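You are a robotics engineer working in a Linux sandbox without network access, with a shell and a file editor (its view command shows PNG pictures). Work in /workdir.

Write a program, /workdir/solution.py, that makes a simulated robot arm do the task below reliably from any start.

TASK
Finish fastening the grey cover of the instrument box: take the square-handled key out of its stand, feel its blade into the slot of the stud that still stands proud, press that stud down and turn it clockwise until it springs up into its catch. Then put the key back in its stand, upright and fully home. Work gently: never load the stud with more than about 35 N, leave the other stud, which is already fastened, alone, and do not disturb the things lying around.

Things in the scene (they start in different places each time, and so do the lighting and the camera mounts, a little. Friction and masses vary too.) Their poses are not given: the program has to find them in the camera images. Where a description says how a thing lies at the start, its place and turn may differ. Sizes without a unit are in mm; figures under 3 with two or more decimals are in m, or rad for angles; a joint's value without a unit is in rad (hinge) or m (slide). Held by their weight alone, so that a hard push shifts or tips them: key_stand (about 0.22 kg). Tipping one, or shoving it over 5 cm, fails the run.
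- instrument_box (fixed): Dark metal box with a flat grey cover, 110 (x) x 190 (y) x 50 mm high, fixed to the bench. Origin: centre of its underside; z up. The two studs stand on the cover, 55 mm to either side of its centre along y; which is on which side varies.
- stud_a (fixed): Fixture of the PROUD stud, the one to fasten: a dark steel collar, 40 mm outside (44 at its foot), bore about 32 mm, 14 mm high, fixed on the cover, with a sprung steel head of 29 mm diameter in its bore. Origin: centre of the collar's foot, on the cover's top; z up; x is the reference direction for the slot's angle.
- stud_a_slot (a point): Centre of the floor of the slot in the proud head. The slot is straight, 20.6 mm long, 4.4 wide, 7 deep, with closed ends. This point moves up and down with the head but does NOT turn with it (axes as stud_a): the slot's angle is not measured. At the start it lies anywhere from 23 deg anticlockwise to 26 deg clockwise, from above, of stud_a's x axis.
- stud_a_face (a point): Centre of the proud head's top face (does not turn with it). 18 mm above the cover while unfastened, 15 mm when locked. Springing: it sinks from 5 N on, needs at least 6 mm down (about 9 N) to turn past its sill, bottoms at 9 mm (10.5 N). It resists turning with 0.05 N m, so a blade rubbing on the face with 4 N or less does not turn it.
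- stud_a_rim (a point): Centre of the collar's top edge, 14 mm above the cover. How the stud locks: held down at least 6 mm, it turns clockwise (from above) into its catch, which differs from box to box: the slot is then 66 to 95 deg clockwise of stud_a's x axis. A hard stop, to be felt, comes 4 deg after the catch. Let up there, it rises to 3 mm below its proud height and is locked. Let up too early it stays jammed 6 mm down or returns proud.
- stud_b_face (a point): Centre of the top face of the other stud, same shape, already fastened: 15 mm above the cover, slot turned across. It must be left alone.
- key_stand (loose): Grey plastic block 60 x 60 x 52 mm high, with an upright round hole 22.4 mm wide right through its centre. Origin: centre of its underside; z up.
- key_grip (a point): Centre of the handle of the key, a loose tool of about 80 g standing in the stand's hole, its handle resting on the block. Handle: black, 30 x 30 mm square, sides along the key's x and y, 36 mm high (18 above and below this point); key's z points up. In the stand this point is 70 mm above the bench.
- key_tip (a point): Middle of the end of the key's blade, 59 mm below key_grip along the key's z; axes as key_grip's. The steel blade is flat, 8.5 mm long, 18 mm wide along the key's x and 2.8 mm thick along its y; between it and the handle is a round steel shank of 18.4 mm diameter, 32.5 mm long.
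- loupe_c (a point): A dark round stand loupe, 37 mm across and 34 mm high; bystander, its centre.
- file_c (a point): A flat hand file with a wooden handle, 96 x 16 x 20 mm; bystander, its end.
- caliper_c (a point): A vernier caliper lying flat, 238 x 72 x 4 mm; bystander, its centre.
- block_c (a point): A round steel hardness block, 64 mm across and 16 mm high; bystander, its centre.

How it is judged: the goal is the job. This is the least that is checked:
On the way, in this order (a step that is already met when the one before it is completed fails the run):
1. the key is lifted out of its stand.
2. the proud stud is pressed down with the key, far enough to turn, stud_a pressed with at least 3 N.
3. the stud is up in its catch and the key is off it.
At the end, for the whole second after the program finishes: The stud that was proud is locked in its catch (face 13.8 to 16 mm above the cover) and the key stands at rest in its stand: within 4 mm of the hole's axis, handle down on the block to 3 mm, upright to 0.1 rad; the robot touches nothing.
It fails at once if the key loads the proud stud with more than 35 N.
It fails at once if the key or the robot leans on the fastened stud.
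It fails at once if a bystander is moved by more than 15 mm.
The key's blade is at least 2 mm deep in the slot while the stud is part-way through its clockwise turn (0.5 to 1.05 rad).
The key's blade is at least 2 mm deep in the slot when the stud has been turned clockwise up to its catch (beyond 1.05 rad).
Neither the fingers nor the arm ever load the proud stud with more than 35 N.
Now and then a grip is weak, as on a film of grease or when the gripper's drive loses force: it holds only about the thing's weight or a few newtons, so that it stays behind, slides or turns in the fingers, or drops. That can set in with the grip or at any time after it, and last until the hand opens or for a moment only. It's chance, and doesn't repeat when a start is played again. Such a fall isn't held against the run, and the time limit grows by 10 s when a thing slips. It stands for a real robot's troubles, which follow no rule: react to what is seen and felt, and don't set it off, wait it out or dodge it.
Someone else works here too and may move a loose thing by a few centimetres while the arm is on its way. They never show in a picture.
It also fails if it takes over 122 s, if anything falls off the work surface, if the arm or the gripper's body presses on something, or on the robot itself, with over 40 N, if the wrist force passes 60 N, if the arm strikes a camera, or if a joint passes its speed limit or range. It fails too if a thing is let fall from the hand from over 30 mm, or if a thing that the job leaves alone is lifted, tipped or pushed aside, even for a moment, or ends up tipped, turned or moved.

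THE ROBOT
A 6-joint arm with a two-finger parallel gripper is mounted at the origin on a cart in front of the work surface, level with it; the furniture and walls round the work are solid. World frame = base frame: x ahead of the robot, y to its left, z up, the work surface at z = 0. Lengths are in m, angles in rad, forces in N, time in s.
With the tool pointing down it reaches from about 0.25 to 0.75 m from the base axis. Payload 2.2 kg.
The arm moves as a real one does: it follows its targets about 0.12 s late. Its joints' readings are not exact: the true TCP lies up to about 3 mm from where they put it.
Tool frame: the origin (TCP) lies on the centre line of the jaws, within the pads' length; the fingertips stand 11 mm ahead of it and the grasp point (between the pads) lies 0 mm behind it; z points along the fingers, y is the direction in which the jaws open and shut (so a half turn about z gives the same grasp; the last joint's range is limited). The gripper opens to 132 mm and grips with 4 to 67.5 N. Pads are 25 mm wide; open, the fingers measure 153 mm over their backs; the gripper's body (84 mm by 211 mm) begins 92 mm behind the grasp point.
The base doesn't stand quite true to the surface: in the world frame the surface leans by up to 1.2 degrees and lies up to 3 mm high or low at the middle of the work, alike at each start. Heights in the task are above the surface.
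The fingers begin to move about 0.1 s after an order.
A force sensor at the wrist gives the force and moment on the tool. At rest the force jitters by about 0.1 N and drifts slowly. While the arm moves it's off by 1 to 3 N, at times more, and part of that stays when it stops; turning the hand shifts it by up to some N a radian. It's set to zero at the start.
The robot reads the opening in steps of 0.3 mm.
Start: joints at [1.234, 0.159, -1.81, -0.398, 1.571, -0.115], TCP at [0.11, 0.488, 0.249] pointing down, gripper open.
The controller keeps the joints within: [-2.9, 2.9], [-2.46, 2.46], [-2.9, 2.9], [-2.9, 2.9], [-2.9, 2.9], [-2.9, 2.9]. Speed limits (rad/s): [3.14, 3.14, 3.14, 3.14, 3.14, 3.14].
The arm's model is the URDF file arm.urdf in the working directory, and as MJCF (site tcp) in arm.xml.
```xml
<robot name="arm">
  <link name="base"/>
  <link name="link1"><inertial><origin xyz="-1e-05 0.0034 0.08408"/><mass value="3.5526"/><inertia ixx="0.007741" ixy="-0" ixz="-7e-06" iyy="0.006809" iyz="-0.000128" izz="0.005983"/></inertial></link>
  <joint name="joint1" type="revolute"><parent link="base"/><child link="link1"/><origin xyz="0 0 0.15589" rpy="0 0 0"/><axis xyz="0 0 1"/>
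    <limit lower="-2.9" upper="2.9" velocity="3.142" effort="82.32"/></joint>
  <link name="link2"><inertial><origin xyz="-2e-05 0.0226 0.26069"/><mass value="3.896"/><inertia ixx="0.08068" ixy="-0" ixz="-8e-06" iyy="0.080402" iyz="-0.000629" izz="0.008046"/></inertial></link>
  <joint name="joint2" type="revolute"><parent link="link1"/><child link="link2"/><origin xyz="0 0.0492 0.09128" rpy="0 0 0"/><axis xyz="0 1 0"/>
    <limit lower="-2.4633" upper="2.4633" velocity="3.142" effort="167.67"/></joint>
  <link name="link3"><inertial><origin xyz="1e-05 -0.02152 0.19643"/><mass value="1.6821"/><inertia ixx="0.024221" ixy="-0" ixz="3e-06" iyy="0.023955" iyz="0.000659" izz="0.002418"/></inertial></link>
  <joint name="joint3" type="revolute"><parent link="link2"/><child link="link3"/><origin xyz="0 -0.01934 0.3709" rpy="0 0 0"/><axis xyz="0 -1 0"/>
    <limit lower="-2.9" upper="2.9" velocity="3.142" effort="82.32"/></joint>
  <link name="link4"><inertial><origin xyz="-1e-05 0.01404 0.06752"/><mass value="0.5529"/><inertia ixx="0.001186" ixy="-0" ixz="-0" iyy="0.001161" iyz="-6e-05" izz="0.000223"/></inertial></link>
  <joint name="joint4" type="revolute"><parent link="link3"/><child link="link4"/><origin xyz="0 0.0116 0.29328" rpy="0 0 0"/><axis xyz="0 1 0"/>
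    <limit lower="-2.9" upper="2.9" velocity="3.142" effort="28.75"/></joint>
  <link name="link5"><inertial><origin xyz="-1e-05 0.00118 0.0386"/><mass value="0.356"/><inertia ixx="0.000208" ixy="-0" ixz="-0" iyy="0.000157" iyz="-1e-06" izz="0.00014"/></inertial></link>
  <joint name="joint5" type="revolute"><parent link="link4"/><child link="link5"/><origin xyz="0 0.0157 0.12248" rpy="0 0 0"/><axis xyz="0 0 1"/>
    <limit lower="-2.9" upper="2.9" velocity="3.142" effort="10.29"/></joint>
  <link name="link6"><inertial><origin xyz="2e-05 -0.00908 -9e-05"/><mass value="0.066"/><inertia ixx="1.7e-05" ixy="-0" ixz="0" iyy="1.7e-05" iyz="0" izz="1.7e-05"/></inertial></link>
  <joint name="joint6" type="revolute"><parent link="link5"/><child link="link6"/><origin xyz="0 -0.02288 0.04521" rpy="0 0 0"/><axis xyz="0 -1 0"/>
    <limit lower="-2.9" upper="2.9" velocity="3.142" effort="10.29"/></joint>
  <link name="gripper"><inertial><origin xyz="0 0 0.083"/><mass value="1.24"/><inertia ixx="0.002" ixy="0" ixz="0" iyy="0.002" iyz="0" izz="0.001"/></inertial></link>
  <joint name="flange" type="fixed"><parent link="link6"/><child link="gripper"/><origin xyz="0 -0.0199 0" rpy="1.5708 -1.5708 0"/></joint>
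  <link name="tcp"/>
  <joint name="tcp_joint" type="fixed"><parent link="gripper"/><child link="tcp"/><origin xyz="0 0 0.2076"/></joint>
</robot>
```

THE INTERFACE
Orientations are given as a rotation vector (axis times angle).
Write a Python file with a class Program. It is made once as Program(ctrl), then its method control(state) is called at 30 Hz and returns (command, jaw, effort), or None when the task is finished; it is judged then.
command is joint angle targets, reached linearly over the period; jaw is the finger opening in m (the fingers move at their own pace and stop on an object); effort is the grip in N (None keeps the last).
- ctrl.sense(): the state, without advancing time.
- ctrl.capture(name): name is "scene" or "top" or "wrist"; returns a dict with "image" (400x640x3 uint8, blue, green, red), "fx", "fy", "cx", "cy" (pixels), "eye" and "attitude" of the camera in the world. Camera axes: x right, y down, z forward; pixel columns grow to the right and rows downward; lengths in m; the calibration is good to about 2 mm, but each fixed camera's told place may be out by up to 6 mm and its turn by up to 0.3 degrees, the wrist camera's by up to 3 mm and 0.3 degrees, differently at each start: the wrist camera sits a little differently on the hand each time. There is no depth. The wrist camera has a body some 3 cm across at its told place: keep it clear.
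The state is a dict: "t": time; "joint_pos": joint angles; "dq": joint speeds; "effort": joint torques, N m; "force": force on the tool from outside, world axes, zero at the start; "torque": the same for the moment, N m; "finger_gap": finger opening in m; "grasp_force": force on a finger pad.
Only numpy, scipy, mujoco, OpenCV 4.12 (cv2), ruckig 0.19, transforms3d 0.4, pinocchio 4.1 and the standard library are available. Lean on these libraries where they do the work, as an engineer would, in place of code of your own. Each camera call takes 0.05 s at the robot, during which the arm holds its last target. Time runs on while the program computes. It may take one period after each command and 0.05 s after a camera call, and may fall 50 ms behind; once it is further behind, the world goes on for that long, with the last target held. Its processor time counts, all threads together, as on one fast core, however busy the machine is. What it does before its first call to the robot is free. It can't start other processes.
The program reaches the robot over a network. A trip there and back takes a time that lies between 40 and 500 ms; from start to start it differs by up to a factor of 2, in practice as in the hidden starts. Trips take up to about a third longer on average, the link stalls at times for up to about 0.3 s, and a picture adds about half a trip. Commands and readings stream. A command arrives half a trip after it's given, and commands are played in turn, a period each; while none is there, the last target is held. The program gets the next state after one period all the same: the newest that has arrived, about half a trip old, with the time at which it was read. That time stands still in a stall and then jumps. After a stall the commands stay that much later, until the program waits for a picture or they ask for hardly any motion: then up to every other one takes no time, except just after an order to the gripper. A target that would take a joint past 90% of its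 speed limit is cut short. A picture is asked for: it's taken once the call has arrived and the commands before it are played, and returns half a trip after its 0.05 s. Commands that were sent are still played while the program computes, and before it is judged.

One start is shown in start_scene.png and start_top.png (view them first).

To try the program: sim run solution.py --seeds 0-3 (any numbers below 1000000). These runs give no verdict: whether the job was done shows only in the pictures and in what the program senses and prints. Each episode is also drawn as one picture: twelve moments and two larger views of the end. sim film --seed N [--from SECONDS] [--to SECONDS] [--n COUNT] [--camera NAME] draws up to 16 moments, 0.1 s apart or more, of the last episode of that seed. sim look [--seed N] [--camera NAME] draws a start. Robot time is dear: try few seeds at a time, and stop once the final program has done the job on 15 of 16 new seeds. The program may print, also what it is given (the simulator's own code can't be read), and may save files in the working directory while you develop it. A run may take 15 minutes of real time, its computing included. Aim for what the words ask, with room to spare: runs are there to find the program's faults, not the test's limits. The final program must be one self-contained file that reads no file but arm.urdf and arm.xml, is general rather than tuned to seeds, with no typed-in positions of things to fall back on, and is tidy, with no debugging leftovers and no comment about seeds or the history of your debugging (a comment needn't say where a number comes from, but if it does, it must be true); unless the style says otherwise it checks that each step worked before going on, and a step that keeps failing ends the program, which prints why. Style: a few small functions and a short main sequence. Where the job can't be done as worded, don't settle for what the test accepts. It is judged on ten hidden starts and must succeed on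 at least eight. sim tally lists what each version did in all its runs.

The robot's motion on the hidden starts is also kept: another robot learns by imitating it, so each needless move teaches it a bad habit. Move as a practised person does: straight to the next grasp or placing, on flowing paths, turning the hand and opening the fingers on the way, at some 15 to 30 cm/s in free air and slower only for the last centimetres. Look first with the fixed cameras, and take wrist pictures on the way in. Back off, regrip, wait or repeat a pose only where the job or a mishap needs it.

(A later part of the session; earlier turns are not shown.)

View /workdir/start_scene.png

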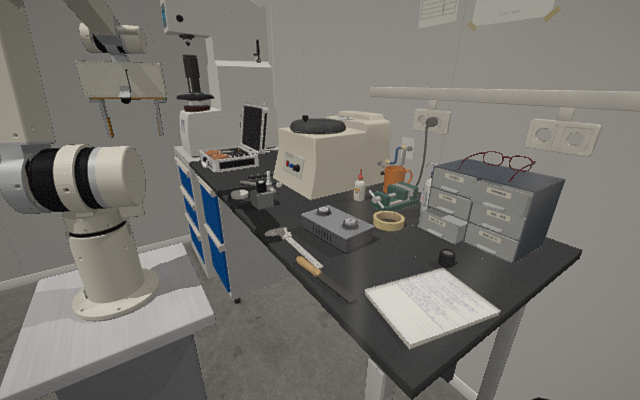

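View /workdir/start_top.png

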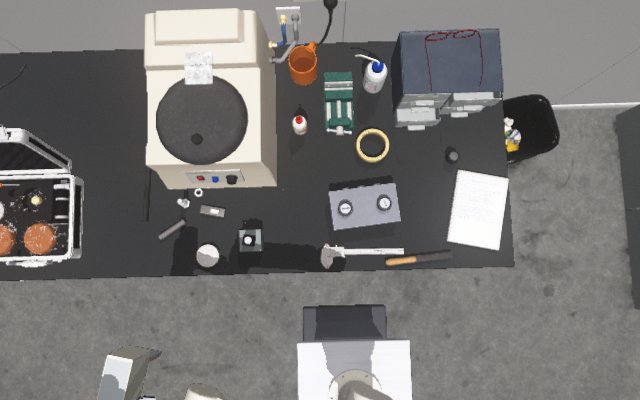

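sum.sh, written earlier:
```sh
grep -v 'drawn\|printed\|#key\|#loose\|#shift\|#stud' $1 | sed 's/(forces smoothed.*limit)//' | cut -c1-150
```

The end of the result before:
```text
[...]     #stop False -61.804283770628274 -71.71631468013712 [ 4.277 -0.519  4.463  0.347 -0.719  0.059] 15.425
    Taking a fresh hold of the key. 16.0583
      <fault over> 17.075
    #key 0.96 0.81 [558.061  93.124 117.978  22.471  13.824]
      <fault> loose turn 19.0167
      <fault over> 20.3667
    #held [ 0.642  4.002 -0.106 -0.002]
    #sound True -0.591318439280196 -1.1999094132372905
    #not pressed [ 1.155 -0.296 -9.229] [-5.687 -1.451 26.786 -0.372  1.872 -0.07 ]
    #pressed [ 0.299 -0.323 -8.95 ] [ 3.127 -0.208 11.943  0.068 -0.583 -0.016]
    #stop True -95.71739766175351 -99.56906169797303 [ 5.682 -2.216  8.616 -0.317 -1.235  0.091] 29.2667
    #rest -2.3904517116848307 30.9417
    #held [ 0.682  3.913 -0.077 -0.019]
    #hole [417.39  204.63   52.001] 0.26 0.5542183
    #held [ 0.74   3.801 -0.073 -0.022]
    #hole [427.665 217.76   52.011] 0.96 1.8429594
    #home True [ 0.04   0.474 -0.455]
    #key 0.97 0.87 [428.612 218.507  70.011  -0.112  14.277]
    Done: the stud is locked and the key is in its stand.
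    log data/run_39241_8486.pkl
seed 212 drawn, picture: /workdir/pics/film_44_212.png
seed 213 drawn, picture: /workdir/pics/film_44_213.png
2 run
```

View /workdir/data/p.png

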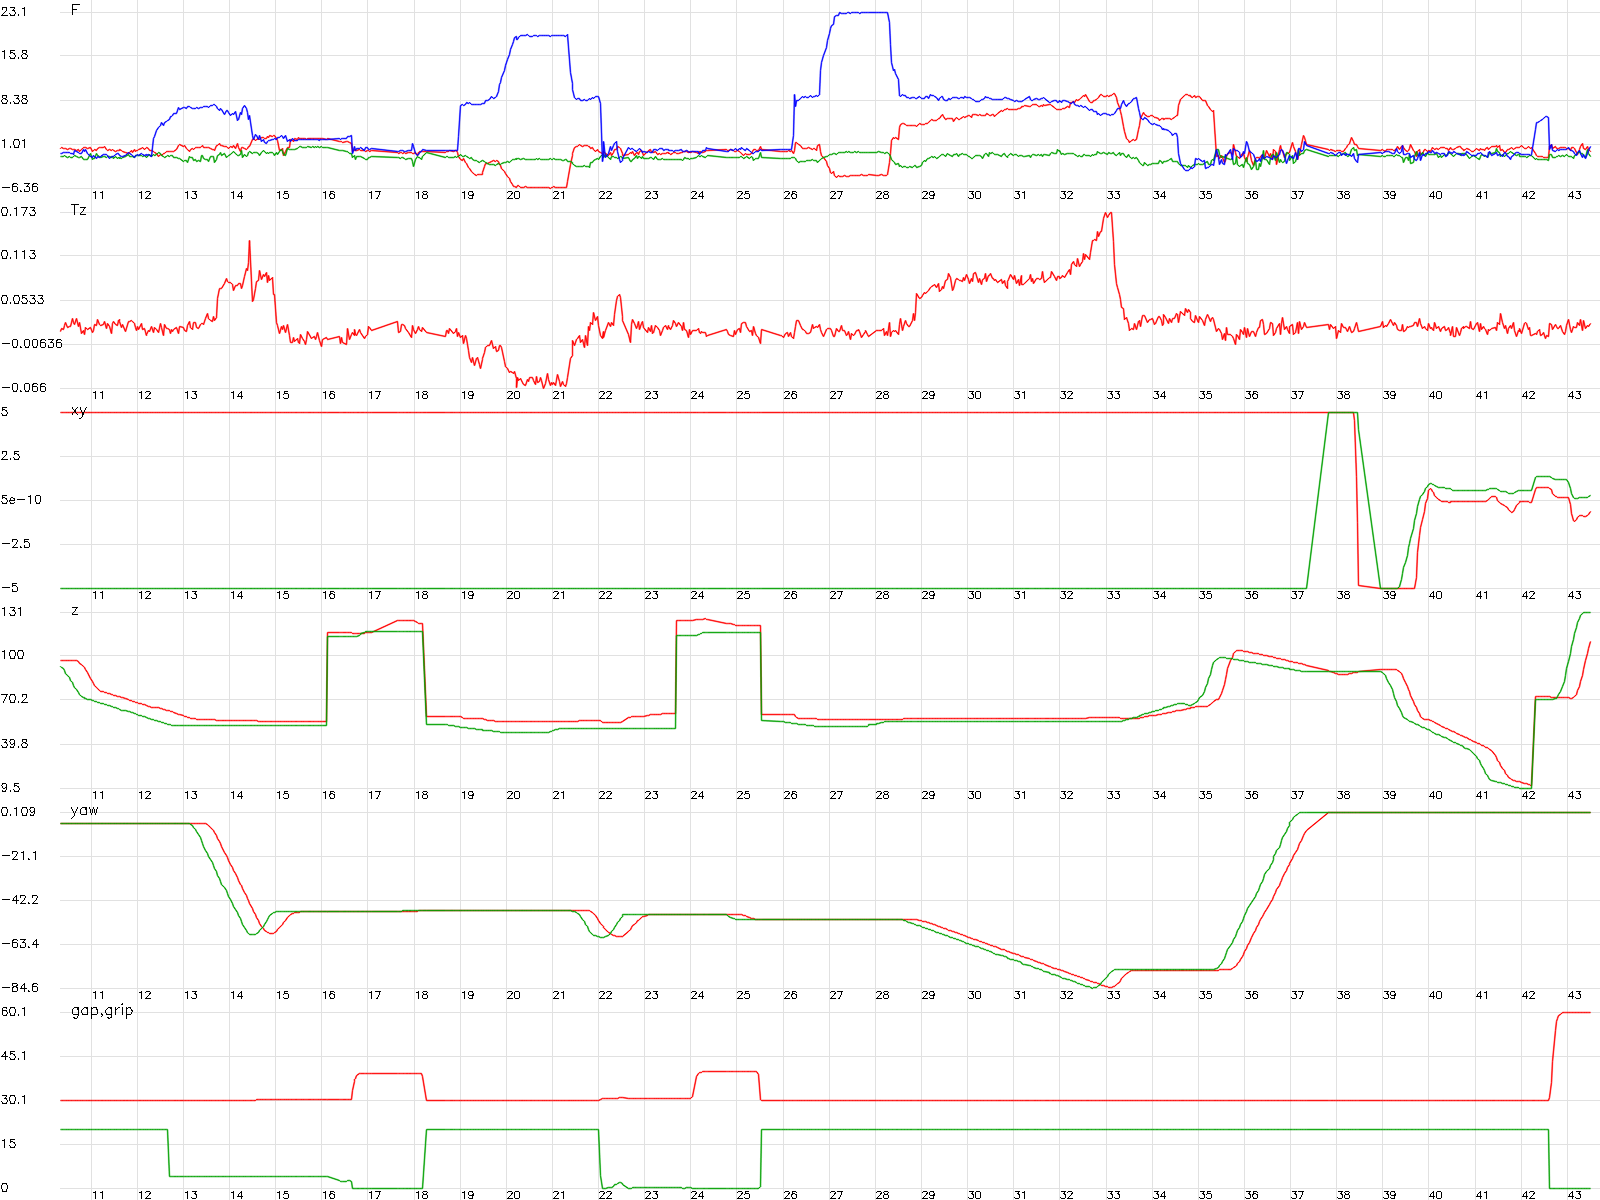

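```bash
cd /workdir && cat -n solution.py | sed -n 1,380p
```

```bash
cd /workdir && cat -n solution.py | sed -n 381,800p; ls; ls dev; cat dev/logged.py dev/sum.sh dev/iA.py
```

```text
     1	"""Fasten the proud quarter-turn stud of the instrument box with the key, then put the key back.
     2	
     3	All places are in the bench frame: the base frame, levelled to the work surface.
     4	"""
     5	import cv2
     6	import mujoco
     7	import numpy as np
     8	from ruckig import InputParameter, OutputParameter, Result, Ruckig, Synchronization
     9	from scipy.optimize import least_squares
    10	from scipy.spatial.transform import Rotation
    11	
    12	PERIOD = 1 / 30
    13	MM, DEG = 1e-3, np.pi / 180
    14	X, Y, UP = np.eye(3)
    15	
    16	# Sizes of the things
    17	GRIP_HEIGHT, HANDLE, HANDLE_HALF_HEIGHT, CAP_RADIUS = 70 * MM, 30 * MM, 18 * MM, 10.08 * MM
    18	KEY_LENGTH, BLADE_LENGTH = 59 * MM, 8.5 * MM
    19	STAND_HEIGHT, STAND_WIDTH, HOLE_RADIUS = 52 * MM, 60 * MM, 11.2 * MM
    20	COVER_HEIGHT, STUD_SPACING, PROUD, LOCKED, SLOT_DEPTH = 50 * MM, 110 * MM, 18 * MM, 15 * MM, 7 * MM
    21	PRESS_DEPTH, STROKE, SPRING_FORCE = 7.8 * MM, 9 * MM, 9.0
    22	
    23	# The robot
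    24	BASE_TURN, BASE_PLACE = Rotation.from_euler("x", 0.58 * DEG), -3 * MM * UP
    25	FRICTION_LAG = np.array([4.3, 4.3, 4.3, 4.3, 0, 0]) * 1e-3   # joint error that overcomes friction
    26	STIFFNESS = np.array([1100, 2200, 1000, 300, np.inf, np.inf])   # N m / rad
    27	VERTICAL_STIFFNESS = 6000   # N / m, with the blade held in the slot
    28	INTEGRATOR_TIME = 0.23
    29	FINGERTIP = 11 * MM
    30	GRIP_FORCE, JAW_WIDE, JAW_OPEN, JAW_SHUT = 20.0, 110 * MM, 60 * MM, 15 * MM
    31	FAST, SLOW = 0.24, 0.010
    32	CARRY_HEIGHT = 100 * MM
    33	
    34	# Where to try the blade, in turn: mm along the slot, mm across it, degrees of twist
    35	PROBES = [(0, 0, 0), (0, 0.9, 0), (0, -0.9, 0), (0, 0, 90), (1.5, 0, 0), (-1.5, 0, 0), (0, 0, 6), (0, 0, -6),
    36	          (0, 0.9, 90), (0, -0.9, 90), (0, 1.8, 0), (0, -1.8, 0)]
    37	
    38	
    39	class Failed(Exception):
    40	    """A step keeps failing, or trying it again will not help."""
    41	
    42	
    43	class Slipped(Exception):
    44	    """The key has left the fingers or sits badly between them."""
    45	
    46	
    47	# ---------------------------------------------------------------- geometry
    48	
    49	def heading(angle):
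    50	    return np.array([np.cos(angle), np.sin(angle), 0.0])
    51	
    52	
    53	def bearing(vector):
    54	    return np.arctan2(vector[1], vector[0])
    55	
    56	
    57	def wrap(angle, period):
    58	    return (angle + period / 2) % period - period / 2
    59	
    60	
    61	def hand_rotation(yaw, pitch):
    62	    return Rotation.from_euler("ZY", [yaw, pitch]).as_matrix() @ np.diag([1.0, -1.0, -1.0])
    63	
    64	
    65	def arc(centre, radius, start, stop, count=25):
    66	    a = np.linspace(start, stop, count)
    67	    return centre + radius * np.c_[np.cos(a), np.sin(a), 0 * a]
    68	
    69	
    70	def side(middle, facing, length):
    71	    """A level edge whose outward direction is `facing`, run anticlockwise."""
    72	    half = length / 2 * heading(facing + np.pi / 2)
    73	    return np.linspace(middle - half, middle + half, 12)
    74	
    75	
    76	# ---------------------------------------------------------------- pictures
    77	
    78	class View:
    79	    """A picture and the pose of its camera."""
    80	
    81	    def __init__(self, shot):
    82	        self.colour = shot["image"].astype(np.float32)
    83	        self.grey = self.colour.mean(axis=2)
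    84	        self.lens = np.array([[shot["fx"], 0, shot["cx"]], [0, shot["fy"], shot["cy"]], [0, 0, 1]])
    85	        self.eye = BASE_PLACE + BASE_TURN.apply(np.array(shot["eye"]))
    86	        self.axes = (BASE_TURN * Rotation.from_rotvec(np.array(shot["attitude"]))).as_matrix()
    87	        self.hand = self.hand_axes = None
    88	
    89	    def project(self, points):
    90	        rays = (points - self.eye) @ self.axes @ self.lens.T
    91	        return rays[..., :2] / rays[..., 2:]
    92	
    93	    def shade(self, points):
    94	        """Log brightness at a 2-D array of points; its differences hardly change in shadow."""
    95	        return np.log(pixels(self.grey, self.project(points)) + 10)
    96	
    97	    def from_hand(self, curves):
    98	        return [self.hand + curve @ self.hand_axes.T for curve in curves]
    99	
   100	
   101	def pixels(image, uv):
   102	    return cv2.remap(image, uv.astype(np.float32), None, cv2.INTER_LINEAR, borderMode=cv2.BORDER_REPLICATE)
   103	
   104	
   105	def rings(*radii):
   106	    """Pairs of offsets all round, for each (bright, dark) pair of radii in mm."""
   107	    return MM * np.array([np.outer(pair, heading(k * np.pi / 8)[:2]) for pair in radii for k in range(16)])
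   108	
   109	
   110	def search(view, centre, reach, step, pattern, contrast_needed):
   111	    """The best (score, place)s on a level plane for a pattern of (bright, dark) pairs of offsets."""
   112	    ticks = np.arange(-reach, reach + step / 2, step)
   113	    grid = centre + np.stack(np.meshgrid(ticks, ticks, [0.0]), axis=-1)[:, :, 0]
   114	    shade, size = view.shade(grid), len(ticks)
   115	    score = np.zeros_like(shade)
   116	    for pair in pattern:
   117	        bright, dark = (cv2.getRectSubPix(shade, (size, size), (size - 1) / 2 + offset / step) for offset in pair)
   118	        score += np.clip((bright - dark) / contrast_needed, -1, 1) / len(pattern)
   119	    score = cv2.GaussianBlur(score, (0, 0), 1)
   120	    peak = score == cv2.dilate(score, np.ones((9, 9)))
   121	    return [(score[peak][i], grid[peak][i]) for i in np.argsort(-score[peak])[:5]]
   122	
   123	
   124	def edges(view, curves):
   125	    """Pixel positions along the curves, and normals towards their right-hand side, which is the brighter one."""
   126	    curves = [view.project(curve) for curve in curves]
   127	    along = np.vstack([np.diff(c, axis=0) for c in curves])
   128	    normals = along[:, ::-1] * [-1, 1] / np.linalg.norm(along, axis=1, keepdims=True)
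   129	    return np.vstack([(c[1:] + c[:-1]) / 2 for c in curves]), normals
   130	
   131	
   132	def contrast(view, curves, enough=0.7):
   133	    """How much brighter the picture is on the right-hand side of the curves than on the left."""
   134	    spots, normals = edges(view, curves)
   135	    dark, bright = np.log(pixels(view.grey, np.array([spots - 1.5 * normals, spots + 1.5 * normals])) + 10)
   136	    return np.clip((bright - dark) / enough, -1, 1).mean()
   137	
   138	
   139	def snap(image, spots, normals, reach):
   140	    """Move each spot along its normal to the steepest rise in brightness; also say where one was found."""
   141	    steps = np.arange(-reach - 1, reach + 1.01, 0.25)
   142	    profile = pixels(image, spots[:, None] + steps[:, None] * normals[:, None])
   143	    rise = cv2.GaussianBlur(profile[:, 6:] - profile[:, :-6], (3, 1), 0)
   144	    best = np.argmax(rise[:, 1:-1], axis=1) + 1
   145	    before, top, after = (rise[np.arange(len(rise)), best + k] for k in (-1, 0, 1))
   146	    shift = steps[best + 3] + 0.125 * np.clip((before - after) / np.minimum(before - 2 * top + after, -1e-6), -1, 1)
   147	    return spots + shift[:, None] * normals, (top >= np.maximum(before, after)) & (top > 3)
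   148	
   149	
   150	def fit(sights, guess, spread, reaches=(4, 2, 1.5)):
   151	    """Fit parameters so that each (view, outline(parameters)) lies on edges; returns them and the share that does."""
   152	    guess = x = np.array(guess, float)
   153	    for reach in reaches:
   154	        found = []
   155	        for view, outline in sights:
   156	            spots, normals = edges(view, outline(x))
   157	            found.append((normals, *snap(view.grey, spots, normals, reach)))
   158	
   159	        def misses(y):
   160	            return np.concatenate([((edges(view, outline(y))[0] - spots) * normals).sum(axis=1)[seen]
   161	                                   for (view, outline), (normals, spots, seen) in zip(sights, found)])
   162	
   163	        def cost(y):
   164	            miss = misses(y) * 4 / reach
   165	            return np.r_[np.sign(miss) * np.sqrt(np.log1p(miss ** 2)), (y - guess) / spread]
   166	
   167	        x = least_squares(cost, x, x_scale=spread, max_nfev=6).x
   168	    return x, np.sum(np.abs(misses(x)) < 0.7) / sum(len(seen) for _, _, seen in found)
   169	
   170	
   171	# ---------------------------------------------------------------- outlines of the things
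   172	
   173	def pad_outline(gap):
   174	    """Silhouettes of the two orange finger pads, in the tool frame."""
   175	    curves = []
   176	    for sign in (-1, 1):
   177	        inner, outer = sign * (gap / MM / 2 - 0.9), sign * (gap / MM / 2 + 1.7)
   178	        corners = MM * (np.array([[-11.2, inner, -25], [-11.2, inner, 4.8], [11.2, inner, 4.8], [11.2, outer, 4.8],
   179	                                  [11.2, outer, -53.3], [0, outer, -53.3]]) + [1.4, -0.4, 0])
   180	        for k, (count, trim) in enumerate([(15, 1), (15, 1), (8, 2), (19, 1), (11, 1)]):
   181	            curves.append(np.linspace(corners[k], corners[k + 1], count)[trim:-trim][::sign])
   182	    return curves
   183	
   184	
   185	def handle_outline(grip, yaw, eye, half_width=14 * MM):
   186	    """Cap and silhouette of the handle of an upright key."""
   187	    curves = [arc(grip + HANDLE_HALF_HEIGHT * UP, CAP_RADIUS, 2 * np.pi, 0, 41)]
   188	    for facing in yaw + np.arange(4) * np.pi / 2:
   189	        level = -UP if (eye - grip) @ heading(facing) > HANDLE / 2 else UP
   190	        curves.append(side(grip + half_width * heading(facing) + HANDLE_HALF_HEIGHT * level, facing, 20 * MM))
   191	    return curves
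   192	
   193	
   194	def held_key_outline(x, z, pitch, twist):
   195	    """Cap and front edge of the handle of the key between the fingers, in the tool frame."""
   196	    curves = [arc(-HANDLE_HALF_HEIGHT * UP, CAP_RADIUS, 0, 2 * np.pi, 41),
   197	              side(np.array([14.6, 0, 16.8]) * MM, np.pi, 22 * MM)]
   198	    axes = Rotation.from_euler("zy", [twist, pitch]).as_matrix()
   199	    return [[x, 0, z] + curve @ axes.T for curve in curves]
   200	
   201	
   202	def stud_outline(foot, height, eye):
   203	    """Far edge of a stud's head and silhouette of its collar."""
   204	    near = bearing(eye - foot)
   205	    far = near + np.pi
   206	    return [arc(foot + height * UP, 14.3 * MM, far + 1.6, far - 1.6),
   207	            arc(foot + 0.7 * MM * UP, 21.4 * MM, near - 1.5, near + 1.5),
   208	            arc(foot + 12.9 * MM * UP, 19.5 * MM, far - 0.8, far + 0.8, 13)]
   209	
   210	
   211	def stud_front_outline(foot, yaw):
   212	    """What shows of the proud stud in front of the key's handle."""
   213	    return [arc(foot + 0.7 * MM * UP, 21.4 * MM, yaw - 1.7, yaw + 1.7, 41),
   214	            arc(foot + PROUD * UP, 14.3 * MM, yaw + 1.9, yaw + 1.3, 7),
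   215	            arc(foot + PROUD * UP, 14.3 * MM, yaw - 1.3, yaw - 1.9, 7)]
   216	
   217	
   218	def hole_outline(mouth, eye):
   219	    """Rim of the stand's hole, and the far edge of the bench seen through it."""
   220	    far = bearing(mouth - eye)
   221	    return [arc(mouth, HOLE_RADIUS, 0, 2 * np.pi, 41),
   222	            arc(mouth - STAND_HEIGHT * UP, HOLE_RADIUS, far - 0.8, far + 0.8, 11)]
   223	
   224	
   225	def stand_outline(mouth, yaw):
   226	    """Edges of the stand's top."""
   227	    return [side(mouth + STAND_WIDTH / 2 * heading(a), a + np.pi, 50 * MM) for a in yaw + np.arange(4) * np.pi / 2]
   228	
   229	
   230	# ---------------------------------------------------------------- finding the things
   231	
   232	def camera_shift(view, gap):
   233	    """How far the wrist camera sits from its told place, in the tool frame, by where it sees the pads."""
   234	    view.grey = view.colour[..., 2] - view.colour[..., 0]
   235	    pads = pad_outline(gap)
   236	    shift, match = fit([(view, lambda x: view.from_hand([curve - x for curve in pads]))],
   237	                       np.zeros(3), np.full(3, 2 * MM), (8, 4, 2, 1.5))
   238	    print("#shift", shift * 1e3, match)
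   239	    if match < 0.4:
   240	        raise Failed("the finger pads are not seen in the wrist picture")
   241	    return shift
   242	
   243	
   244	def survey(view):
   245	    """Rough places of the key's grip and of the studs' feet (left one first), from above."""
   246	    ahead, reach = 0.45 * X, 0.45
   247	    score, key = search(view, ahead + 75 * MM * UP, reach, 2 * MM, rings((5, 14.5), (24, 14.5), (24, 46)), 0.4)[0]
   248	    heads = search(view, ahead + (COVER_HEIGHT + LOCKED) * UP, reach, 2 * MM, rings((10, 18), (26, 18)), 0.3)
   249	    pairs = [(score_a + score_b, a, b) for score_a, a in heads for score_b, b in heads
   250	             if a[1] > b[1] and abs(np.linalg.norm(a - b) - STUD_SPACING) < 9 * MM]
   251	    if score < 0.6 or not pairs:
   252	        raise Failed("the key and the two studs are not all seen from above")
   253	    return np.r_[key[:2], GRIP_HEIGHT], np.array(max(pairs, key=lambda pair: pair[0])[1:]) - LOCKED * UP
   254	
   255	
   256	def see_key(view, near, reach):
   257	    """Grip point and yaw (to a quarter turn) of an upright key, or None."""
   258	    score, cap = search(view, near + HANDLE_HALF_HEIGHT * UP, reach, MM, rings((8, 12)), 0.6)[0]
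   259	    grip = cap - HANDLE_HALF_HEIGHT * UP
   260	    yaw = max(np.arange(-45, 45, 3) * DEG, key=lambda a: contrast(view, handle_outline(grip, a, view.eye)[1:]))
   261	    x, match = fit([(view, lambda x: handle_outline(x[:3], x[3], view.eye, x[4]))],
   262	                   [*grip, yaw, 14 * MM], [5 * MM, 5 * MM, 0.1 * MM, 0.2, 0.5 * MM])
   263	    print("#key", round(score, 2), round(match, 2), x * [1e3, 1e3, 1e3, 1 / DEG, 1e3])
   264	    return (x[:3], x[3]) if score > 0.7 and match > 0.4 else None
   265	
   266	
   267	def blade_direction(view, grip, yaw):
   268	    """`yaw`, or a quarter turn from it: the brushing marks on the key's cap run across the blade."""
   269	    u, v = np.meshgrid(*[np.arange(-16, 17)[:, None] * MM / 2] * 2)
   270	    cap = view.shade(grip + HANDLE_HALF_HEIGHT * UP + u[..., None] * heading(yaw) + v[..., None] * heading(yaw + np.pi / 2))
   271	    across, along = np.gradient(cv2.GaussianBlur(cap, (0, 0), 1.5))
   272	    even = cv2.dilate(np.hypot(across, along), np.ones((3, 3))) < 0.006
   273	    odds = (np.sum(across[even] ** 2) + 1e-4) / (np.sum(along[even] ** 2) + 1e-4)
   274	    print("#brush", odds, yaw / DEG)
   275	    return wrap(yaw + np.pi / 2, np.pi) if odds > np.interp(abs(yaw) / DEG, [35, 45, 55], [2.5, 1, 0.4]) else yaw
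   276	
   277	
   278	def see_held_key(view, gap):
   279	    """The key's x, z, pitch and twist in the tool frame. A gap wider than the handle shows that it is twisted."""
   280	    sight = [(view, lambda x: view.from_hand(held_key_outline(*x)))]
   281	    twist = max(0.1 * DEG, (gap - HANDLE) / (25 * MM))
   282	    guess = max(([x * MM, z * MM, 0, 0] for x in range(-9, 10, 2) for z in range(-20, 22, 4)),
   283	                key=lambda x: contrast(view, sight[0][1](x)))
   284	    x, match = fit(sight, guess, [5 * MM, 10 * MM, 5 * DEG, twist], (6, 3, 1.5))
   285	    print("#loose", x * [1e3, 1e3, 1 / DEG, 1 / DEG], round(match, 2), gap)
   286	    if match < 0.4:
   287	        raise Slipped("the key is not seen between the fingers")
   288	    if abs(x[2]) < 1.5 * DEG:
   289	        x, _ = fit(sight, x * [1, 1, 0, 1], [3 * MM, 3 * MM, 0.15 * DEG, twist], (2, 1.5))
   290	    print("#held", x * [1e3, 1e3, 1 / DEG, 1 / DEG])
   291	    return x
   292	
   293	
   294	def slot_evidence(view, face, angles):
   295	    """Strength and direction of the best dark band through the middle of a stud's face."""
   296	    along, across = np.meshgrid(np.linspace(-8, 8, 17) * MM, np.arange(-24, 25) * MM / 4)
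   297	    strengths = []
   298	    for angle in angles:
   299	        shade = view.shade(face + along[..., None] * heading(angle) + across[..., None] * heading(angle + np.pi / 2))
   300	        strengths.append(max((np.minimum(shade[14 - w:35 - w], shade[14 + w:35 + w]) - shade[14:35]).mean(axis=1).max()
   301	                             for w in (5, 8, 12)))
   302	    strengths = np.array(strengths)
   303	    weights = np.maximum(strengths - strengths.max() + 0.2 * np.ptp(strengths), 1e-9)
   304	    return strengths.max(), np.average(angles, weights=weights)
   305	
   306	
   307	def see_studs(view, rough):
   308	    """Foot of the proud stud, direction of its slot, and direction of the box's x axis."""
   309	    feet = []
   310	    for foot in rough:
   311	        _, head = search(view, foot + LOCKED * UP, 35 * MM, MM, rings((11, 17), (26, 17)), 0.3)[0]
   312	        x, match = fit([(view, lambda x: stud_outline(x[:3], x[3], view.eye))],
   313	                   [*(head - LOCKED * UP), 16.5 * MM], [4 * MM, 4 * MM, 0.1 * MM, 1.5 * MM], (5, 3, 2, 1.5))
   314	        print("#stud", x * 1e3, round(match, 2))
   315	        feet.append(x[:3])
   316	    if abs(np.linalg.norm(feet[0] - feet[1]) - STUD_SPACING) > 6 * MM:
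   317	        raise Failed("the studs are not seen in the wrist picture")
   318	    box = bearing(feet[0] - feet[1]) - np.pi / 2
   319	    undone = [slot_evidence(view, foot + PROUD * UP, box + np.arange(-34, 32) * DEG) for foot in feet]
   320	    done = [slot_evidence(view, foot + LOCKED * UP, box + np.arange(-102, -60, 2) * DEG) for foot in feet]
   321	    print("#slots", np.array(undone)[:, 0], np.array(done)[:, 0], (np.array(undone)[:, 1] - box) / DEG)
   322	    proud = np.argmax([a[0] - b[0] for a, b in zip(undone, done)])
   323	    return feet[proud], undone[proud][1], box
   324	
   325	
   326	def see_face(side_view, front_view, foot, yaw):
   327	    """Centre of the proud stud's face: its height from both pictures, its place from the close one."""
   328	    front = front_view, lambda x: stud_front_outline(x, yaw)
   329	    foot, m = fit([front, (side_view, lambda x: stud_outline(x, PROUD, side_view.eye))],
   330	                  foot, np.full(3, 3 * MM), (5, 3, 2, 1.5))
   331	    foot, match = fit([front], foot, [2 * MM, 2 * MM, 0.01 * MM], (2, 1.5))
   332	    print("#foot", foot * 1e3, round(m, 2), round(match, 2))
   333	    return foot + PROUD * UP
   334	
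   335	
   336	def see_hole(view, near):
   337	    """Centre of the mouth of the stand's hole, or None."""
   338	    def likeness(mouth):
   339	        return contrast(view, hole_outline(mouth, view.eye), 0.15) + max(
   340	            contrast(view, stand_outline(mouth, yaw), 0.15) for yaw in np.arange(0, 90, 4) * DEG)
   341	
   342	    best = max((place for _, place in search(view, near, 70 * MM, MM, rings((14, 9)), 0.15)), key=likeness)
   343	    mouth, match = fit([(view, lambda x: hole_outline(x, view.eye))], best, [3 * MM, 3 * MM, 0.1 * MM])
   344	    print("#hole", mouth * 1e3, round(match, 2), likeness(mouth))
   345	    return mouth if match > 0.45 and likeness(mouth) > 0.9 else None
   346	
   347	
   348	# ---------------------------------------------------------------- the robot
   349	
   350	class Robot:
   351	    """Moves a point fixed in the hand; its pose is (x, y, z, yaw, pitch). Motions are generators, a step a period."""
   352	
   353	    def __init__(self, ctrl):
   354	        self.model = mujoco.MjModel.from_xml_path("arm.xml")
   355	        self.data = mujoco.MjData(self.model)
   356	        shoulder = self.model.body("link1")
   357	        shoulder.pos, shoulder.quat = BASE_PLACE + BASE_TURN.apply(shoulder.pos), np.roll(BASE_TURN.as_quat(), 1)
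   358	        self.ctrl, self.state = ctrl, ctrl.sense()
   359	        self.joints = self.command = np.array(self.state["joint_pos"])
   360	        self.jacobian, self.direction, self.lead = np.zeros((6, 6)), np.zeros(6), np.zeros(6)
   361	        self.contact_height, self.push = -np.inf, 0.0
   362	        self.jaw, self.holding = self.state["finger_gap"], False
   363	        self.point, self.zero = np.zeros(3), np.zeros(6)
   364	        self.mount, self.camera_shift = None, np.zeros(3)
   365	        self.planner, self.plan, self.step = Ruckig(5, PERIOD), InputParameter(5), OutputParameter(5)
   366	        self.plan.synchronization = Synchronization.Phase
   367	        self.plan.max_acceleration, self.plan.max_jerk = [0.7, 0.7, 0.7, 4, 3], [4, 4, 4, 25, 20]
   368	        place, axes = self.forward(self.joints)
   369	        self.plan.current_position = [*place, bearing(axes[:, 0]), -np.arcsin(axes[2, 0])]
   370	
   371	    def forward(self, joints):
   372	        self.data.qpos[:] = joints
   373	        mujoco.mj_kinematics(self.model, self.data)
   374	        return self.data.site("tcp").xpos.copy(), self.data.site("tcp").xmat.reshape(3, 3).copy()
   375	
   376	    def inverse(self, pose):
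   377	        axes = hand_rotation(*pose[3:])
   378	        place, joints, jacobian = pose[:3] - axes @ self.point, self.joints, self.jacobian
   379	        for _ in range(3):
   380	            now, now_axes = self.forward(joints)
```

```text
   381	            mujoco.mj_comPos(self.model, self.data)
   382	            mujoco.mj_jacSite(self.model, self.data, jacobian[:3], jacobian[3:], 0)
   383	            error = np.r_[place - now, Rotation.from_matrix(axes @ now_axes.T).as_rotvec()]
   384	            joints = joints + np.linalg.lstsq(jacobian, error, rcond=1e-3)[0]
   385	        return joints
   386	
   387	    @property
   388	    def pose(self):
   389	        """The commanded pose."""
   390	        return np.array(self.plan.current_position)
   391	
   392	    @property
   393	    def felt(self):
   394	        """The measured position and yaw."""
   395	        place, axes = self.forward(self.state["joint_pos"])
   396	        yaw = self.pose[3]
   397	        return np.r_[place + axes @ self.point, yaw + wrap(bearing(axes[:, 1]) + np.pi / 2 - yaw, 2 * np.pi)]
   398	
   399	    @property
   400	    def load(self):
   401	        """Force and moment on the hand since the last tare."""
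   402	        return np.r_[self.state["force"], self.state["torque"]] - self.zero
   403	
   404	    @property
   405	    def gap(self):
   406	        return self.state["finger_gap"]
   407	
   408	    def tare(self):
   409	        self.zero = self.zero + self.load
   410	
   411	    def steer(self, point):
   412	        """From now on, poses are those of this point of the tool frame."""
   413	        pose = self.pose
   414	        pose[:3] += hand_rotation(*pose[3:]) @ (point - self.point)
   415	        self.plan.current_position, self.point = pose, point
   416	
   417	    def drive(self, joints):
   418	        """Command the joints, with a lead that carries a reversing joint through its friction.
   419	
   420	        In free air the servos' integrators take the lead over. Below `contact_height`, on the stud's spring,
   421	        they do not: there the lead stays, and the arm's give under the spring is made up for as well.
   422	        """
   423	        pressing = self.pose[2] < self.contact_height
   424	        direction = np.where(np.abs(joints - self.joints) > 1e-4, np.sign(joints - self.joints), self.direction)
   425	        self.lead *= 1 if pressing else np.exp(-PERIOD / INTEGRATOR_TIME)
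   426	        self.lead += FRICTION_LAG * (direction - self.direction)
   427	        self.push += (np.clip(self.load[2], 0, SPRING_FORCE) * pressing - self.push) * PERIOD / INTEGRATOR_TIME
   428	        self.joints, self.direction = joints, direction
   429	        self.command = joints + self.lead - self.push * self.jacobian[2] / STIFFNESS
   430	
   431	    def go(self, place, yaw=None, pitch=None, speed=FAST, turn=1.6, blend=0.0, sink=0.0, spin=0.0, until=None):
   432	        """Move to a pose, or to within `blend` of it, arriving with rates `sink` and `spin`. True if `until` ended it."""
   433	        pose = self.pose
   434	        self.plan.target_position = [*place, pose[3] if yaw is None else yaw, pose[4] if pitch is None else pitch]
   435	        self.plan.target_velocity = [0, 0, -sink, spin, 0]
   436	        self.plan.max_velocity = [speed, speed, speed, turn, turn]
   437	        while True:
   438	            if self.holding and self.gap < HANDLE - 8 * MM:
   439	                self.holding = False
   440	                raise Slipped("the key has left the fingers")
   441	            if until and until():
   442	                return True
   443	            result = self.planner.update(self.plan, self.step)
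   444	            self.step.pass_to_input(self.plan)
   445	            self.drive(self.inverse(self.pose))
   446	            yield
   447	            if result != Result.Working or np.linalg.norm(self.pose[:3] - place) < blend:
   448	                return False
   449	
   450	    def rise(self, height, blend):
   451	        """Go straight up, if not yet that high."""
   452	        if self.pose[2] < height - blend:
   453	            yield from self.go(np.r_[self.pose[:2], height], speed=0.12, blend=blend)
   454	
   455	    def halt(self):
   456	        self.plan.current_velocity = self.plan.current_acceleration = [0] * 5
   457	
   458	    def wait(self, seconds, until):
   459	        """Hold the pose. True if `until` ended it."""
   460	        self.halt()
   461	        for _ in range(round(seconds / PERIOD)):
   462	            if until():
   463	                return True
   464	            self.drive(self.joints)
   465	            yield
   466	        return False
   467	
   468	    def close(self):
   469	        """Shut the fingers on the key's handle, afresh if they have no firm hold."""
   470	        for _ in range(2):
   471	            self.jaw = JAW_SHUT
   472	            self.holding = yield from self.wait(1.4, lambda: self.state["grasp_force"] > 0.6 * GRIP_FORCE
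   473	                                                and abs(self.gap - HANDLE) < 3 * MM)
   474	            if self.holding:
   475	                return
   476	            yield from self.open(HANDLE + 14 * MM)
   477	        raise Slipped("the fingers do not get a firm hold of the handle")
   478	
   479	    def slacken(self):
   480	        """Ease the grip off, so that a spring under the key lifts it gently and does not throw it."""
   481	        self.holding = False
   482	        for self.jaw in np.linspace(HANDLE - 0.8 * MM, HANDLE + 0.2 * MM, 30):
   483	            yield from self.wait(PERIOD, lambda: False)
   484	
   485	    def open(self, gap):
   486	        self.jaw, self.holding = gap, False
   487	        self.steer(np.zeros(3))
   488	        yield from self.wait(1.5, lambda: self.gap > min(gap - 2 * MM, HANDLE + 10 * MM))
   489	
   490	    def look(self):
   491	        """A wrist picture, with the camera's true place and the hand's pose when it was taken."""
   492	        view = View(self.ctrl.capture("wrist"))
   493	        self.state = self.ctrl.sense()
   494	        if self.mount is None:
   495	            place, axes = self.forward(self.state["joint_pos"])
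   496	            self.mount = axes.T @ (view.eye - place), axes.T @ view.axes
   497	        view.hand_axes = view.axes @ self.mount[1].T
   498	        view.hand = view.eye - view.hand_axes @ self.mount[0]
   499	        view.eye += view.hand_axes @ self.camera_shift
   500	        return view
   501	
   502	
   503	# ---------------------------------------------------------------- the job
   504	
   505	class Program:
   506	    def __init__(self, ctrl):
   507	        self.ctrl, self.robot = ctrl, Robot(ctrl)
   508	        self.key = self.studs = None          # (grip point, yaw) of the standing key; rough feet of the studs
   509	        self.mouth = self.on_stud = None      # mouth of the stand's hole; (grip point, yaw) of the key in the slot
   510	        self.key_pitch = self.key_twist = 0.0
   511	        self.fastened = self.left_on_stud = False
   512	        self.steps = self.main()
   513	
   514	    def control(self, state):
   515	        self.robot.state = state
   516	        try:
   517	            next(self.steps)
   518	        except StopIteration:
   519	            print("Done: the stud is locked and the key is in its stand.")
   520	            return None
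   521	        except Failed as reason:
   522	            print("Stopped:", reason)
   523	            return None
   524	        return self.robot.command, self.robot.jaw, GRIP_FORCE
   525	
   526	    def main(self):
   527	        self.look_round()
   528	        for _ in range(6):
   529	            try:
   530	                if not self.robot.holding:
   531	                    yield from self.find_key()
   532	                    if self.fastened and not self.left_on_stud:
   533	                        return
   534	                    yield from self.take_key()
   535	                    if not self.fastened:
   536	                        yield from self.fasten()
   537	                yield from self.put_back()
   538	                if self.fastened:
   539	                    return
   540	            except Slipped as what:
   541	                print("Slip:", what, self.robot.state["t"])
   542	                yield from self.get_clear()
   543	        raise Failed("the key keeps slipping")
   544	
   545	    def look_round(self):
   546	        top = View(self.ctrl.capture("top"))
   547	        grip, self.studs = survey(top)
   548	        self.key = see_key(top, grip, 20 * MM) or (grip, 0.0)
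   549	        self.mouth = np.r_[grip[:2], STAND_HEIGHT]
   550	        self.robot.camera_shift = camera_shift(self.robot.look(), self.robot.gap)
   551	
   552	    # ------------------------------------------------------------ holding the key
   553	
   554	    def find_key(self):
   555	        """Bring the hand over the standing key and look at it from close by."""
   556	        robot = self.robot
   557	        near, yaw = self.key
   558	        robot.jaw = JAW_WIDE
   559	        for back, up in (20, 75), (60, 110):
   560	            yield from robot.go(near - back * MM * heading(yaw) + up * MM * UP, yaw, 0)
   561	            view = robot.look()
   562	            seen = see_key(view, near, 80 * MM)
   563	            if seen:
   564	                break
   565	        else:
   566	            raise Failed("the key stands neither in its stand nor in the stud; it has fallen")
   567	        grip, yaw = seen[0], yaw + wrap(seen[1] - yaw, np.pi / 2)
   568	        if not self.left_on_stud:
   569	            yaw, self.mouth = blade_direction(view, grip, yaw), np.r_[grip[:2], STAND_HEIGHT]
   570	        self.key = grip, yaw
   571	
   572	    def take_key(self):
   573	        robot = self.robot
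   574	        grip, yaw = self.key
   575	        robot.jaw, self.key_pitch = JAW_OPEN, 0.0
   576	        robot.tare()
   577	        yield from robot.go(grip + 22 * MM * UP, yaw, sink=0.06)
   578	        if (yield from robot.go(grip + MM * UP, speed=0.06, until=lambda: np.linalg.norm(robot.load[:3]) > 8)):
   579	            raise Slipped("the hand touched something on its way to the key")
   580	        yield from robot.close()
   581	        robot.steer(KEY_LENGTH * UP)
   582	        yield from robot.rise(CARRY_HEIGHT, 15 * MM if self.left_on_stud else 40 * MM)
   583	
   584	    def sight_key(self):
   585	        """Take a wrist picture and steer by the key's tip as it shows there."""
   586	        self.robot.halt()
   587	        view = self.robot.look()
   588	        x, z, self.key_pitch, self.key_twist = see_held_key(view, self.robot.gap)
   589	        self.robot.steer([x, 0, z] + KEY_LENGTH * np.array([np.sin(self.key_pitch), 0, np.cos(self.key_pitch)]))
   590	        return view
   591	
   592	    def check_grip(self):
   593	        if np.linalg.norm(self.robot.point - KEY_LENGTH * UP) > 11 * MM or abs(self.key_pitch) > 2.5 * DEG \
   594	                or self.robot.gap > HANDLE + 3 * MM:
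   595	            raise Slipped("the key has shifted in the fingers")
   596	
   597	    def regrip(self, floor):
   598	        """Take a fresh hold of the key while its blade stands on the stud."""
   599	        robot = self.robot
   600	        print("Taking a fresh hold of the key.", robot.state["t"])
   601	        grip = floor + (KEY_LENGTH - 2 * MM) * UP
   602	        yield from robot.slacken()
   603	        robot.contact_height = -np.inf
   604	        yield from robot.open(robot.gap + 9 * MM)
   605	        yield from robot.go(np.r_[robot.pose[:2], grip[2]], speed=0.04)
   606	        seen = see_key(robot.look(), grip, 20 * MM)
   607	        if seen:
   608	            yield from robot.go(grip, robot.pose[3] + wrap(seen[1] - robot.pose[3], np.pi / 2))
   609	        yield from robot.close()
   610	
   611	    def get_clear(self):
   612	        """After a slip: rise clear. If the key is out of the hand, expect it in the slot or stand, whichever was nearer."""
   613	        robot = self.robot
   614	        robot.contact_height = -np.inf
   615	        if robot.holding:
   616	            yield from robot.rise(CARRY_HEIGHT, 15 * MM)
   617	            return
   618	        lost_at = robot.felt[:2]
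   619	        self.left_on_stud = bool(self.on_stud) and (np.linalg.norm(self.on_stud[0][:2] - lost_at)
   620	                                                    < np.linalg.norm(self.mouth[:2] - lost_at))
   621	        self.key = self.on_stud if self.left_on_stud else (np.r_[self.mouth[:2], GRIP_HEIGHT], self.key[1])
   622	        robot.steer(np.zeros(3))
   623	        robot.jaw = JAW_OPEN
   624	        yield from robot.rise(self.key[0][2] + 75 * MM, 40 * MM)
   625	
   626	    # ------------------------------------------------------------ the stud
   627	
   628	    def fasten(self):
   629	        robot = self.robot
   630	        side_view, foot, slot, box = yield from self.find_proud_stud()
   631	        floor, blade_yaw = yield from self.feel_into_slot(side_view, foot, slot)
   632	        for _ in range(4):
   633	            stopped = (yield from self.press(floor)) and (yield from self.turn(box + blade_yaw))
   634	            self.on_stud = floor + (KEY_LENGTH - PROUD + LOCKED) * UP, robot.pose[3]
   635	            if not stopped:
   636	                yield from self.regrip(floor)
   637	            elif (yield from self.let_up(floor)):
   638	                self.fastened = True
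   639	                yield from robot.go(floor + SLOT_DEPTH * UP, speed=0.025, sink=-0.025)
   640	                yield from robot.rise(CARRY_HEIGHT, 15 * MM)
   641	                return
   642	            self.sight_key()
   643	            floor = yield from self.sound(floor)
   644	        yield from self.give_up("the stud does not lock")
   645	
   646	    def give_up(self, reason):
   647	        yield from self.robot.rise(CARRY_HEIGHT, 15 * MM)
   648	        yield from self.put_back()
   649	        raise Failed(reason)
   650	
   651	    def find_proud_stud(self):
   652	        """Look at the studs from the side, on the way to them, where the slots' walls show."""
   653	        box = bearing(self.studs[0] - self.studs[1]) - np.pi / 2
   654	        lookout = self.studs[0] - 55 * MM * heading(box) + 55 * MM * heading(box + np.pi / 2)
   655	        yield from self.robot.go(np.r_[lookout[:2], CARRY_HEIGHT], box)
   656	        view = self.sight_key()
   657	        self.check_grip()
   658	        return view, *see_studs(view, self.studs)
   659	
   660	    def feel_into_slot(self, side_view, foot, slot):
   661	        """Try the blade until it sinks in; returns the slot's floor and the hand's yaw less the blade's."""
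   662	        robot = self.robot
   663	        for along, across, twist in PROBES:
   664	            yaw = slot + twist * DEG + self.key_twist
   665	            yield from robot.go(foot + (PROUD + 25 * MM) * UP - 6 * MM * heading(yaw) + 4 * MM * Y, yaw)
   666	            front_view = self.sight_key()
   667	            self.check_grip()
   668	            robot.tare()
   669	            face = see_face(side_view, front_view, foot, yaw)
   670	            spot = face + MM * (along * heading(slot) + across * heading(slot + np.pi / 2))
   671	            self.on_stud = spot + (KEY_LENGTH - SLOT_DEPTH) * UP, yaw
   672	            depth = yield from self.touch_down(spot)
   673	            if depth is None:
   674	                yield from self.regrip(spot - SLOT_DEPTH * UP)
   675	                self.sight_key()
   676	                depth = (yield from self.touch_down(spot)) or 0.0
   677	            if depth > SLOT_DEPTH / 2:
   678	                return spot - depth * UP, round(twist / 90) * np.pi / 2
   679	            yield from robot.go(spot + 12 * MM * UP, speed=0.04, blend=6 * MM)
   680	        yield from self.give_up("the blade does not find the slot")
   681	
   682	    def touch_down(self, spot):
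   683	        """Lower the blade until it bears on the stud; returns how far below `spot`, or None if the grip gives way."""
   684	        robot, heights = self.robot, []
   685	
   686	        def bears():
   687	            if not heights or heights[-1] != robot.felt[2]:
   688	                heights.append(robot.felt[2])
   689	            return robot.load[2] > 3.5
   690	
   691	        yield from robot.go(spot + 3 * MM * UP, speed=0.05, sink=SLOW)
   692	        while (yield from robot.go(spot - 14 * MM * UP, speed=SLOW, until=bears)) or (yield from robot.wait(1, bears)):
   693	            depth = spot[2] - np.mean(heights[-2:])
   694	            print("#contact", (robot.felt[:3] - spot) * 1e3, robot.state["t"])
   695	            if depth > SLOT_DEPTH / 2 or not (yield from robot.wait(0.7, lambda: robot.load[2] < 2)):
   696	                return depth
   697	        return None
   698	
   699	    def sound(self, floor):
   700	        """The slot's floor for a fresh hold of the key, from where the stud bottoms."""
   701	        robot = self.robot
   702	        limit = floor - 2 * STROKE * UP
   703	        yield from robot.go(limit, speed=0.006, until=lambda: robot.load[2] > 3.5)
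   704	        robot.contact_height = floor[2]
   705	        felt = yield from robot.go(limit, speed=0.004, until=lambda: robot.load[2] > SPRING_FORCE + 3)
   706	        print("#sound", felt, (robot.felt[2] + STROKE - floor[2]) * 1e3, (robot.pose[2] - robot.felt[2]) * 1e3)
   707	        return np.r_[floor[:2], robot.felt[2] + STROKE] if felt else floor
   708	
   709	    def press(self, floor):
   710	        """Hold the stud down past its sill but off its bottom. True if its spring pushes back as it should."""
   711	        robot, target = self.robot, floor[2] - PRESS_DEPTH
   712	        robot.contact_height = floor[2]
   713	        if robot.felt[2] > target + 1.5 * MM:
   714	            yield from robot.go(np.r_[floor[:2], target], speed=SLOW)
   715	        for _ in range(3):
   716	            if (yield from robot.wait(1, lambda: robot.felt[2] < target + 1.5 * MM and 7 < robot.load[2] < 12)):
   717	                print("#pressed", (robot.felt[:3] - floor) * 1e3, robot.load)
   718	                return True
   719	            print("#not pressed", (robot.felt[:3] - floor) * 1e3, robot.load)
   720	            if robot.felt[2] < target + 1.5 * MM and robot.load[2] < 7:
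   721	                break
   722	            overload = max(robot.load[2] - SPRING_FORCE - 2, 0) / VERTICAL_STIFFNESS
   723	            yield from robot.go(robot.pose[:3] + (target - robot.felt[2] + overload) * UP, speed=SLOW)
   724	        return False
   725	
   726	    def turn(self, zero):
   727	        """Turn clockwise, slowly where the stop may be; `zero` is the yaw with the blade along the box's x axis.
   728	
   729	        True if the stop was felt there.
   730	        """
   731	        robot, place, creep = self.robot, self.robot.pose[:3], 8 * DEG
   732	        start, free, trace = robot.felt[3], robot.load[5], []
   733	
   734	        def far_enough():
   735	            return robot.felt[3] < zero - 68 * DEG
   736	
   737	        def goes_wrong():
   738	            return not 4.5 < robot.load[2] < 20 or robot.gap > HANDLE + 4 * MM
   739	
   740	        def ended():
   741	            yaw = robot.felt[3]
   742	            trace.append((yaw, robot.load[5]))
   743	            running = [moment for at, moment in trace if yaw + 7 * DEG < at < min(yaw + 25 * DEG, start - 10 * DEG)]
   744	            rising = len(running) > 4 and min(moment for _, moment in trace[-3:]) > np.median(running) + 0.03
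   745	            return goes_wrong() or robot.load[5] > free + 0.18 or rising and far_enough()
   746	
   747	        early = start > zero - 60 * DEG and (
   748	            yield from robot.go(place, zero - 70 * DEG, turn=45 * DEG, spin=-creep, until=ended))
   749	        felt = early or (yield from robot.go(place, zero - 122 * DEG, turn=creep, until=ended))
   750	        stopped = felt and far_enough() and not goes_wrong()
   751	        print("#stop", stopped, (robot.felt[3] - zero) / DEG, (robot.pose[3] - zero) / DEG, robot.load, robot.state["t"])
   752	        robot.halt()
   753	        yield from robot.go(place, min(robot.felt[3] + 6 * DEG, robot.pose[3] + 11 * DEG))
   754	        return stopped
   755	
   756	    def let_up(self, floor):
   757	        """Ease off. True if the stud follows the blade up to its locked height and no further."""
   758	        robot = self.robot
   759	        robot.contact_height = floor[2] - (PROUD - LOCKED)
   760	        free = np.clip(robot.load[2] - 8.3, -1, 2)
   761	        yield from robot.go(floor + SLOT_DEPTH * UP, speed=SLOW, until=lambda: robot.load[2] < free)
   762	        rest, robot.contact_height = robot.felt[2], -np.inf
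   763	        print("#rest", (rest - floor[2]) * 1e3, robot.state["t"])
   764	        return abs(floor[2] - rest - (PROUD - LOCKED)) < 1.6 * MM
   765	
   766	    # ------------------------------------------------------------ the stand
   767	
   768	    def put_back(self):
   769	        robot = self.robot
   770	        for back in 20, 60, 20, 60:
   771	            outward = bearing(self.mouth)
   772	            offset = 38 * UP - back * heading(outward) - 4 * heading(outward + np.pi / 2)
   773	            yield from robot.go(self.mouth + offset * MM, 0, self.key_pitch)
   774	            mouth = see_hole(self.sight_key(), self.mouth)
   775	            if mouth is not None:
   776	                self.mouth = mouth
   777	                if (yield from self.lower_into(mouth)):
   778	                    break
   779	        else:
   780	            raise Failed("the key does not go into its stand")
   781	        yield from robot.open(JAW_OPEN)
   782	        yield from robot.go(robot.pose[:3] + 60 * MM * UP)
   783	        seen = see_key(robot.look(), np.r_[mouth[:2], GRIP_HEIGHT], 30 * MM)
   784	        if not seen or np.linalg.norm(seen[0][:2] - mouth[:2]) > 5 * MM:
   785	            raise Slipped("the key does not stand home in its stand")
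   786	        self.key, self.left_on_stud = seen, False
   787	
   788	    def lower_into(self, mouth):
   789	        """Lower the key into the hole until its handle rests on the block. False if it caught on the rim."""
   790	        robot = self.robot
   791	        home = mouth - min(KEY_LENGTH - HANDLE_HALF_HEIGHT, robot.point[2] - FINGERTIP - 4 * MM) * UP
   792	
   793	        def touching():
   794	            return robot.load[2] > 3
   795	
   796	        robot.tare()
   797	        yield from robot.go(mouth + 4 * MM * UP, pitch=self.key_pitch, speed=0.08, sink=0.015)
   798	        yield from robot.go(home, speed=0.015, until=lambda: touching() or robot.felt[2] < mouth[2] - BLADE_LENGTH - MM)
   799	        if touching():
   800	            print("#rim", (robot.felt[:3] - mouth) * 1e3)
arm.urdf
arm.xml
data
dev
pics
solution.py
start_scene.png
start_top.png
a.py
b.py
bundle.py
c.py
drop.py
explore.py
explore2.py
iA.py
iB.py
iC.py
iE.py
ident.py
inject.py
keyfit.py
lib.py
logged.py
pads.py
pads2.py
pl.py
pr.py
replay.py
snap.py
studs.py
sum.sh
v1.py
v1_solution.py
v2.py
v3.py
v4.py
v5.py
v6.py
v7.py
import sys,os,pickle,time,traceback; sys.path.insert(0,'/workdir')
import numpy as np
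np.set_printoptions(precision=3,suppress=True,linewidth=160)
import solution
class Ctrl:
    def __init__(s,c): s.c=c; s.shots=[]
    def sense(s): return s.c.sense()
    def capture(s,n):
        d=s.c.capture(n); s.shots.append((n,{k:np.copy(v) for k,v in d.items()},s.c.sense())); return d
class Program(solution.Program):
    def __init__(s,c):
        s.log=[]; super().__init__(Ctrl(c))
    def control(s,st):
        try: r=super().control(st)
        except Exception: traceback.print_exc(file=sys.stdout); r=None
        R=s.robot; s.log.append((st,R.command.copy(),R.pose,R.point.copy(),R.jaw))
        if r is None:
            e=s.ctrl.shots[0][1]['eye']; name=f'data/run_{int(abs(e[0])*1e5)}_{int(abs(e[1])*1e5)}.pkl'
            pickle.dump((s.ctrl.shots,s.log),open(name,'wb')); print('log',name)
        return r
grep -v 'drawn\|printed\|#key\|#loose\|#shift\|#stud' $1 | sed 's/(forces smoothed.*limit)//' | cut -c1-150
import sys; sys.path.insert(0,'/workdir/dev')
from inject import *
class Program(Base):
    faults=[(lambda s:s.phase=='take' and s.robot.holding,'loose',.04),
            (lambda s:s.phase=='touch' and s.robot.pose[2]<.0625,'loose',.04),
            (lambda s:s.fastened,'loose',.035)]
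```

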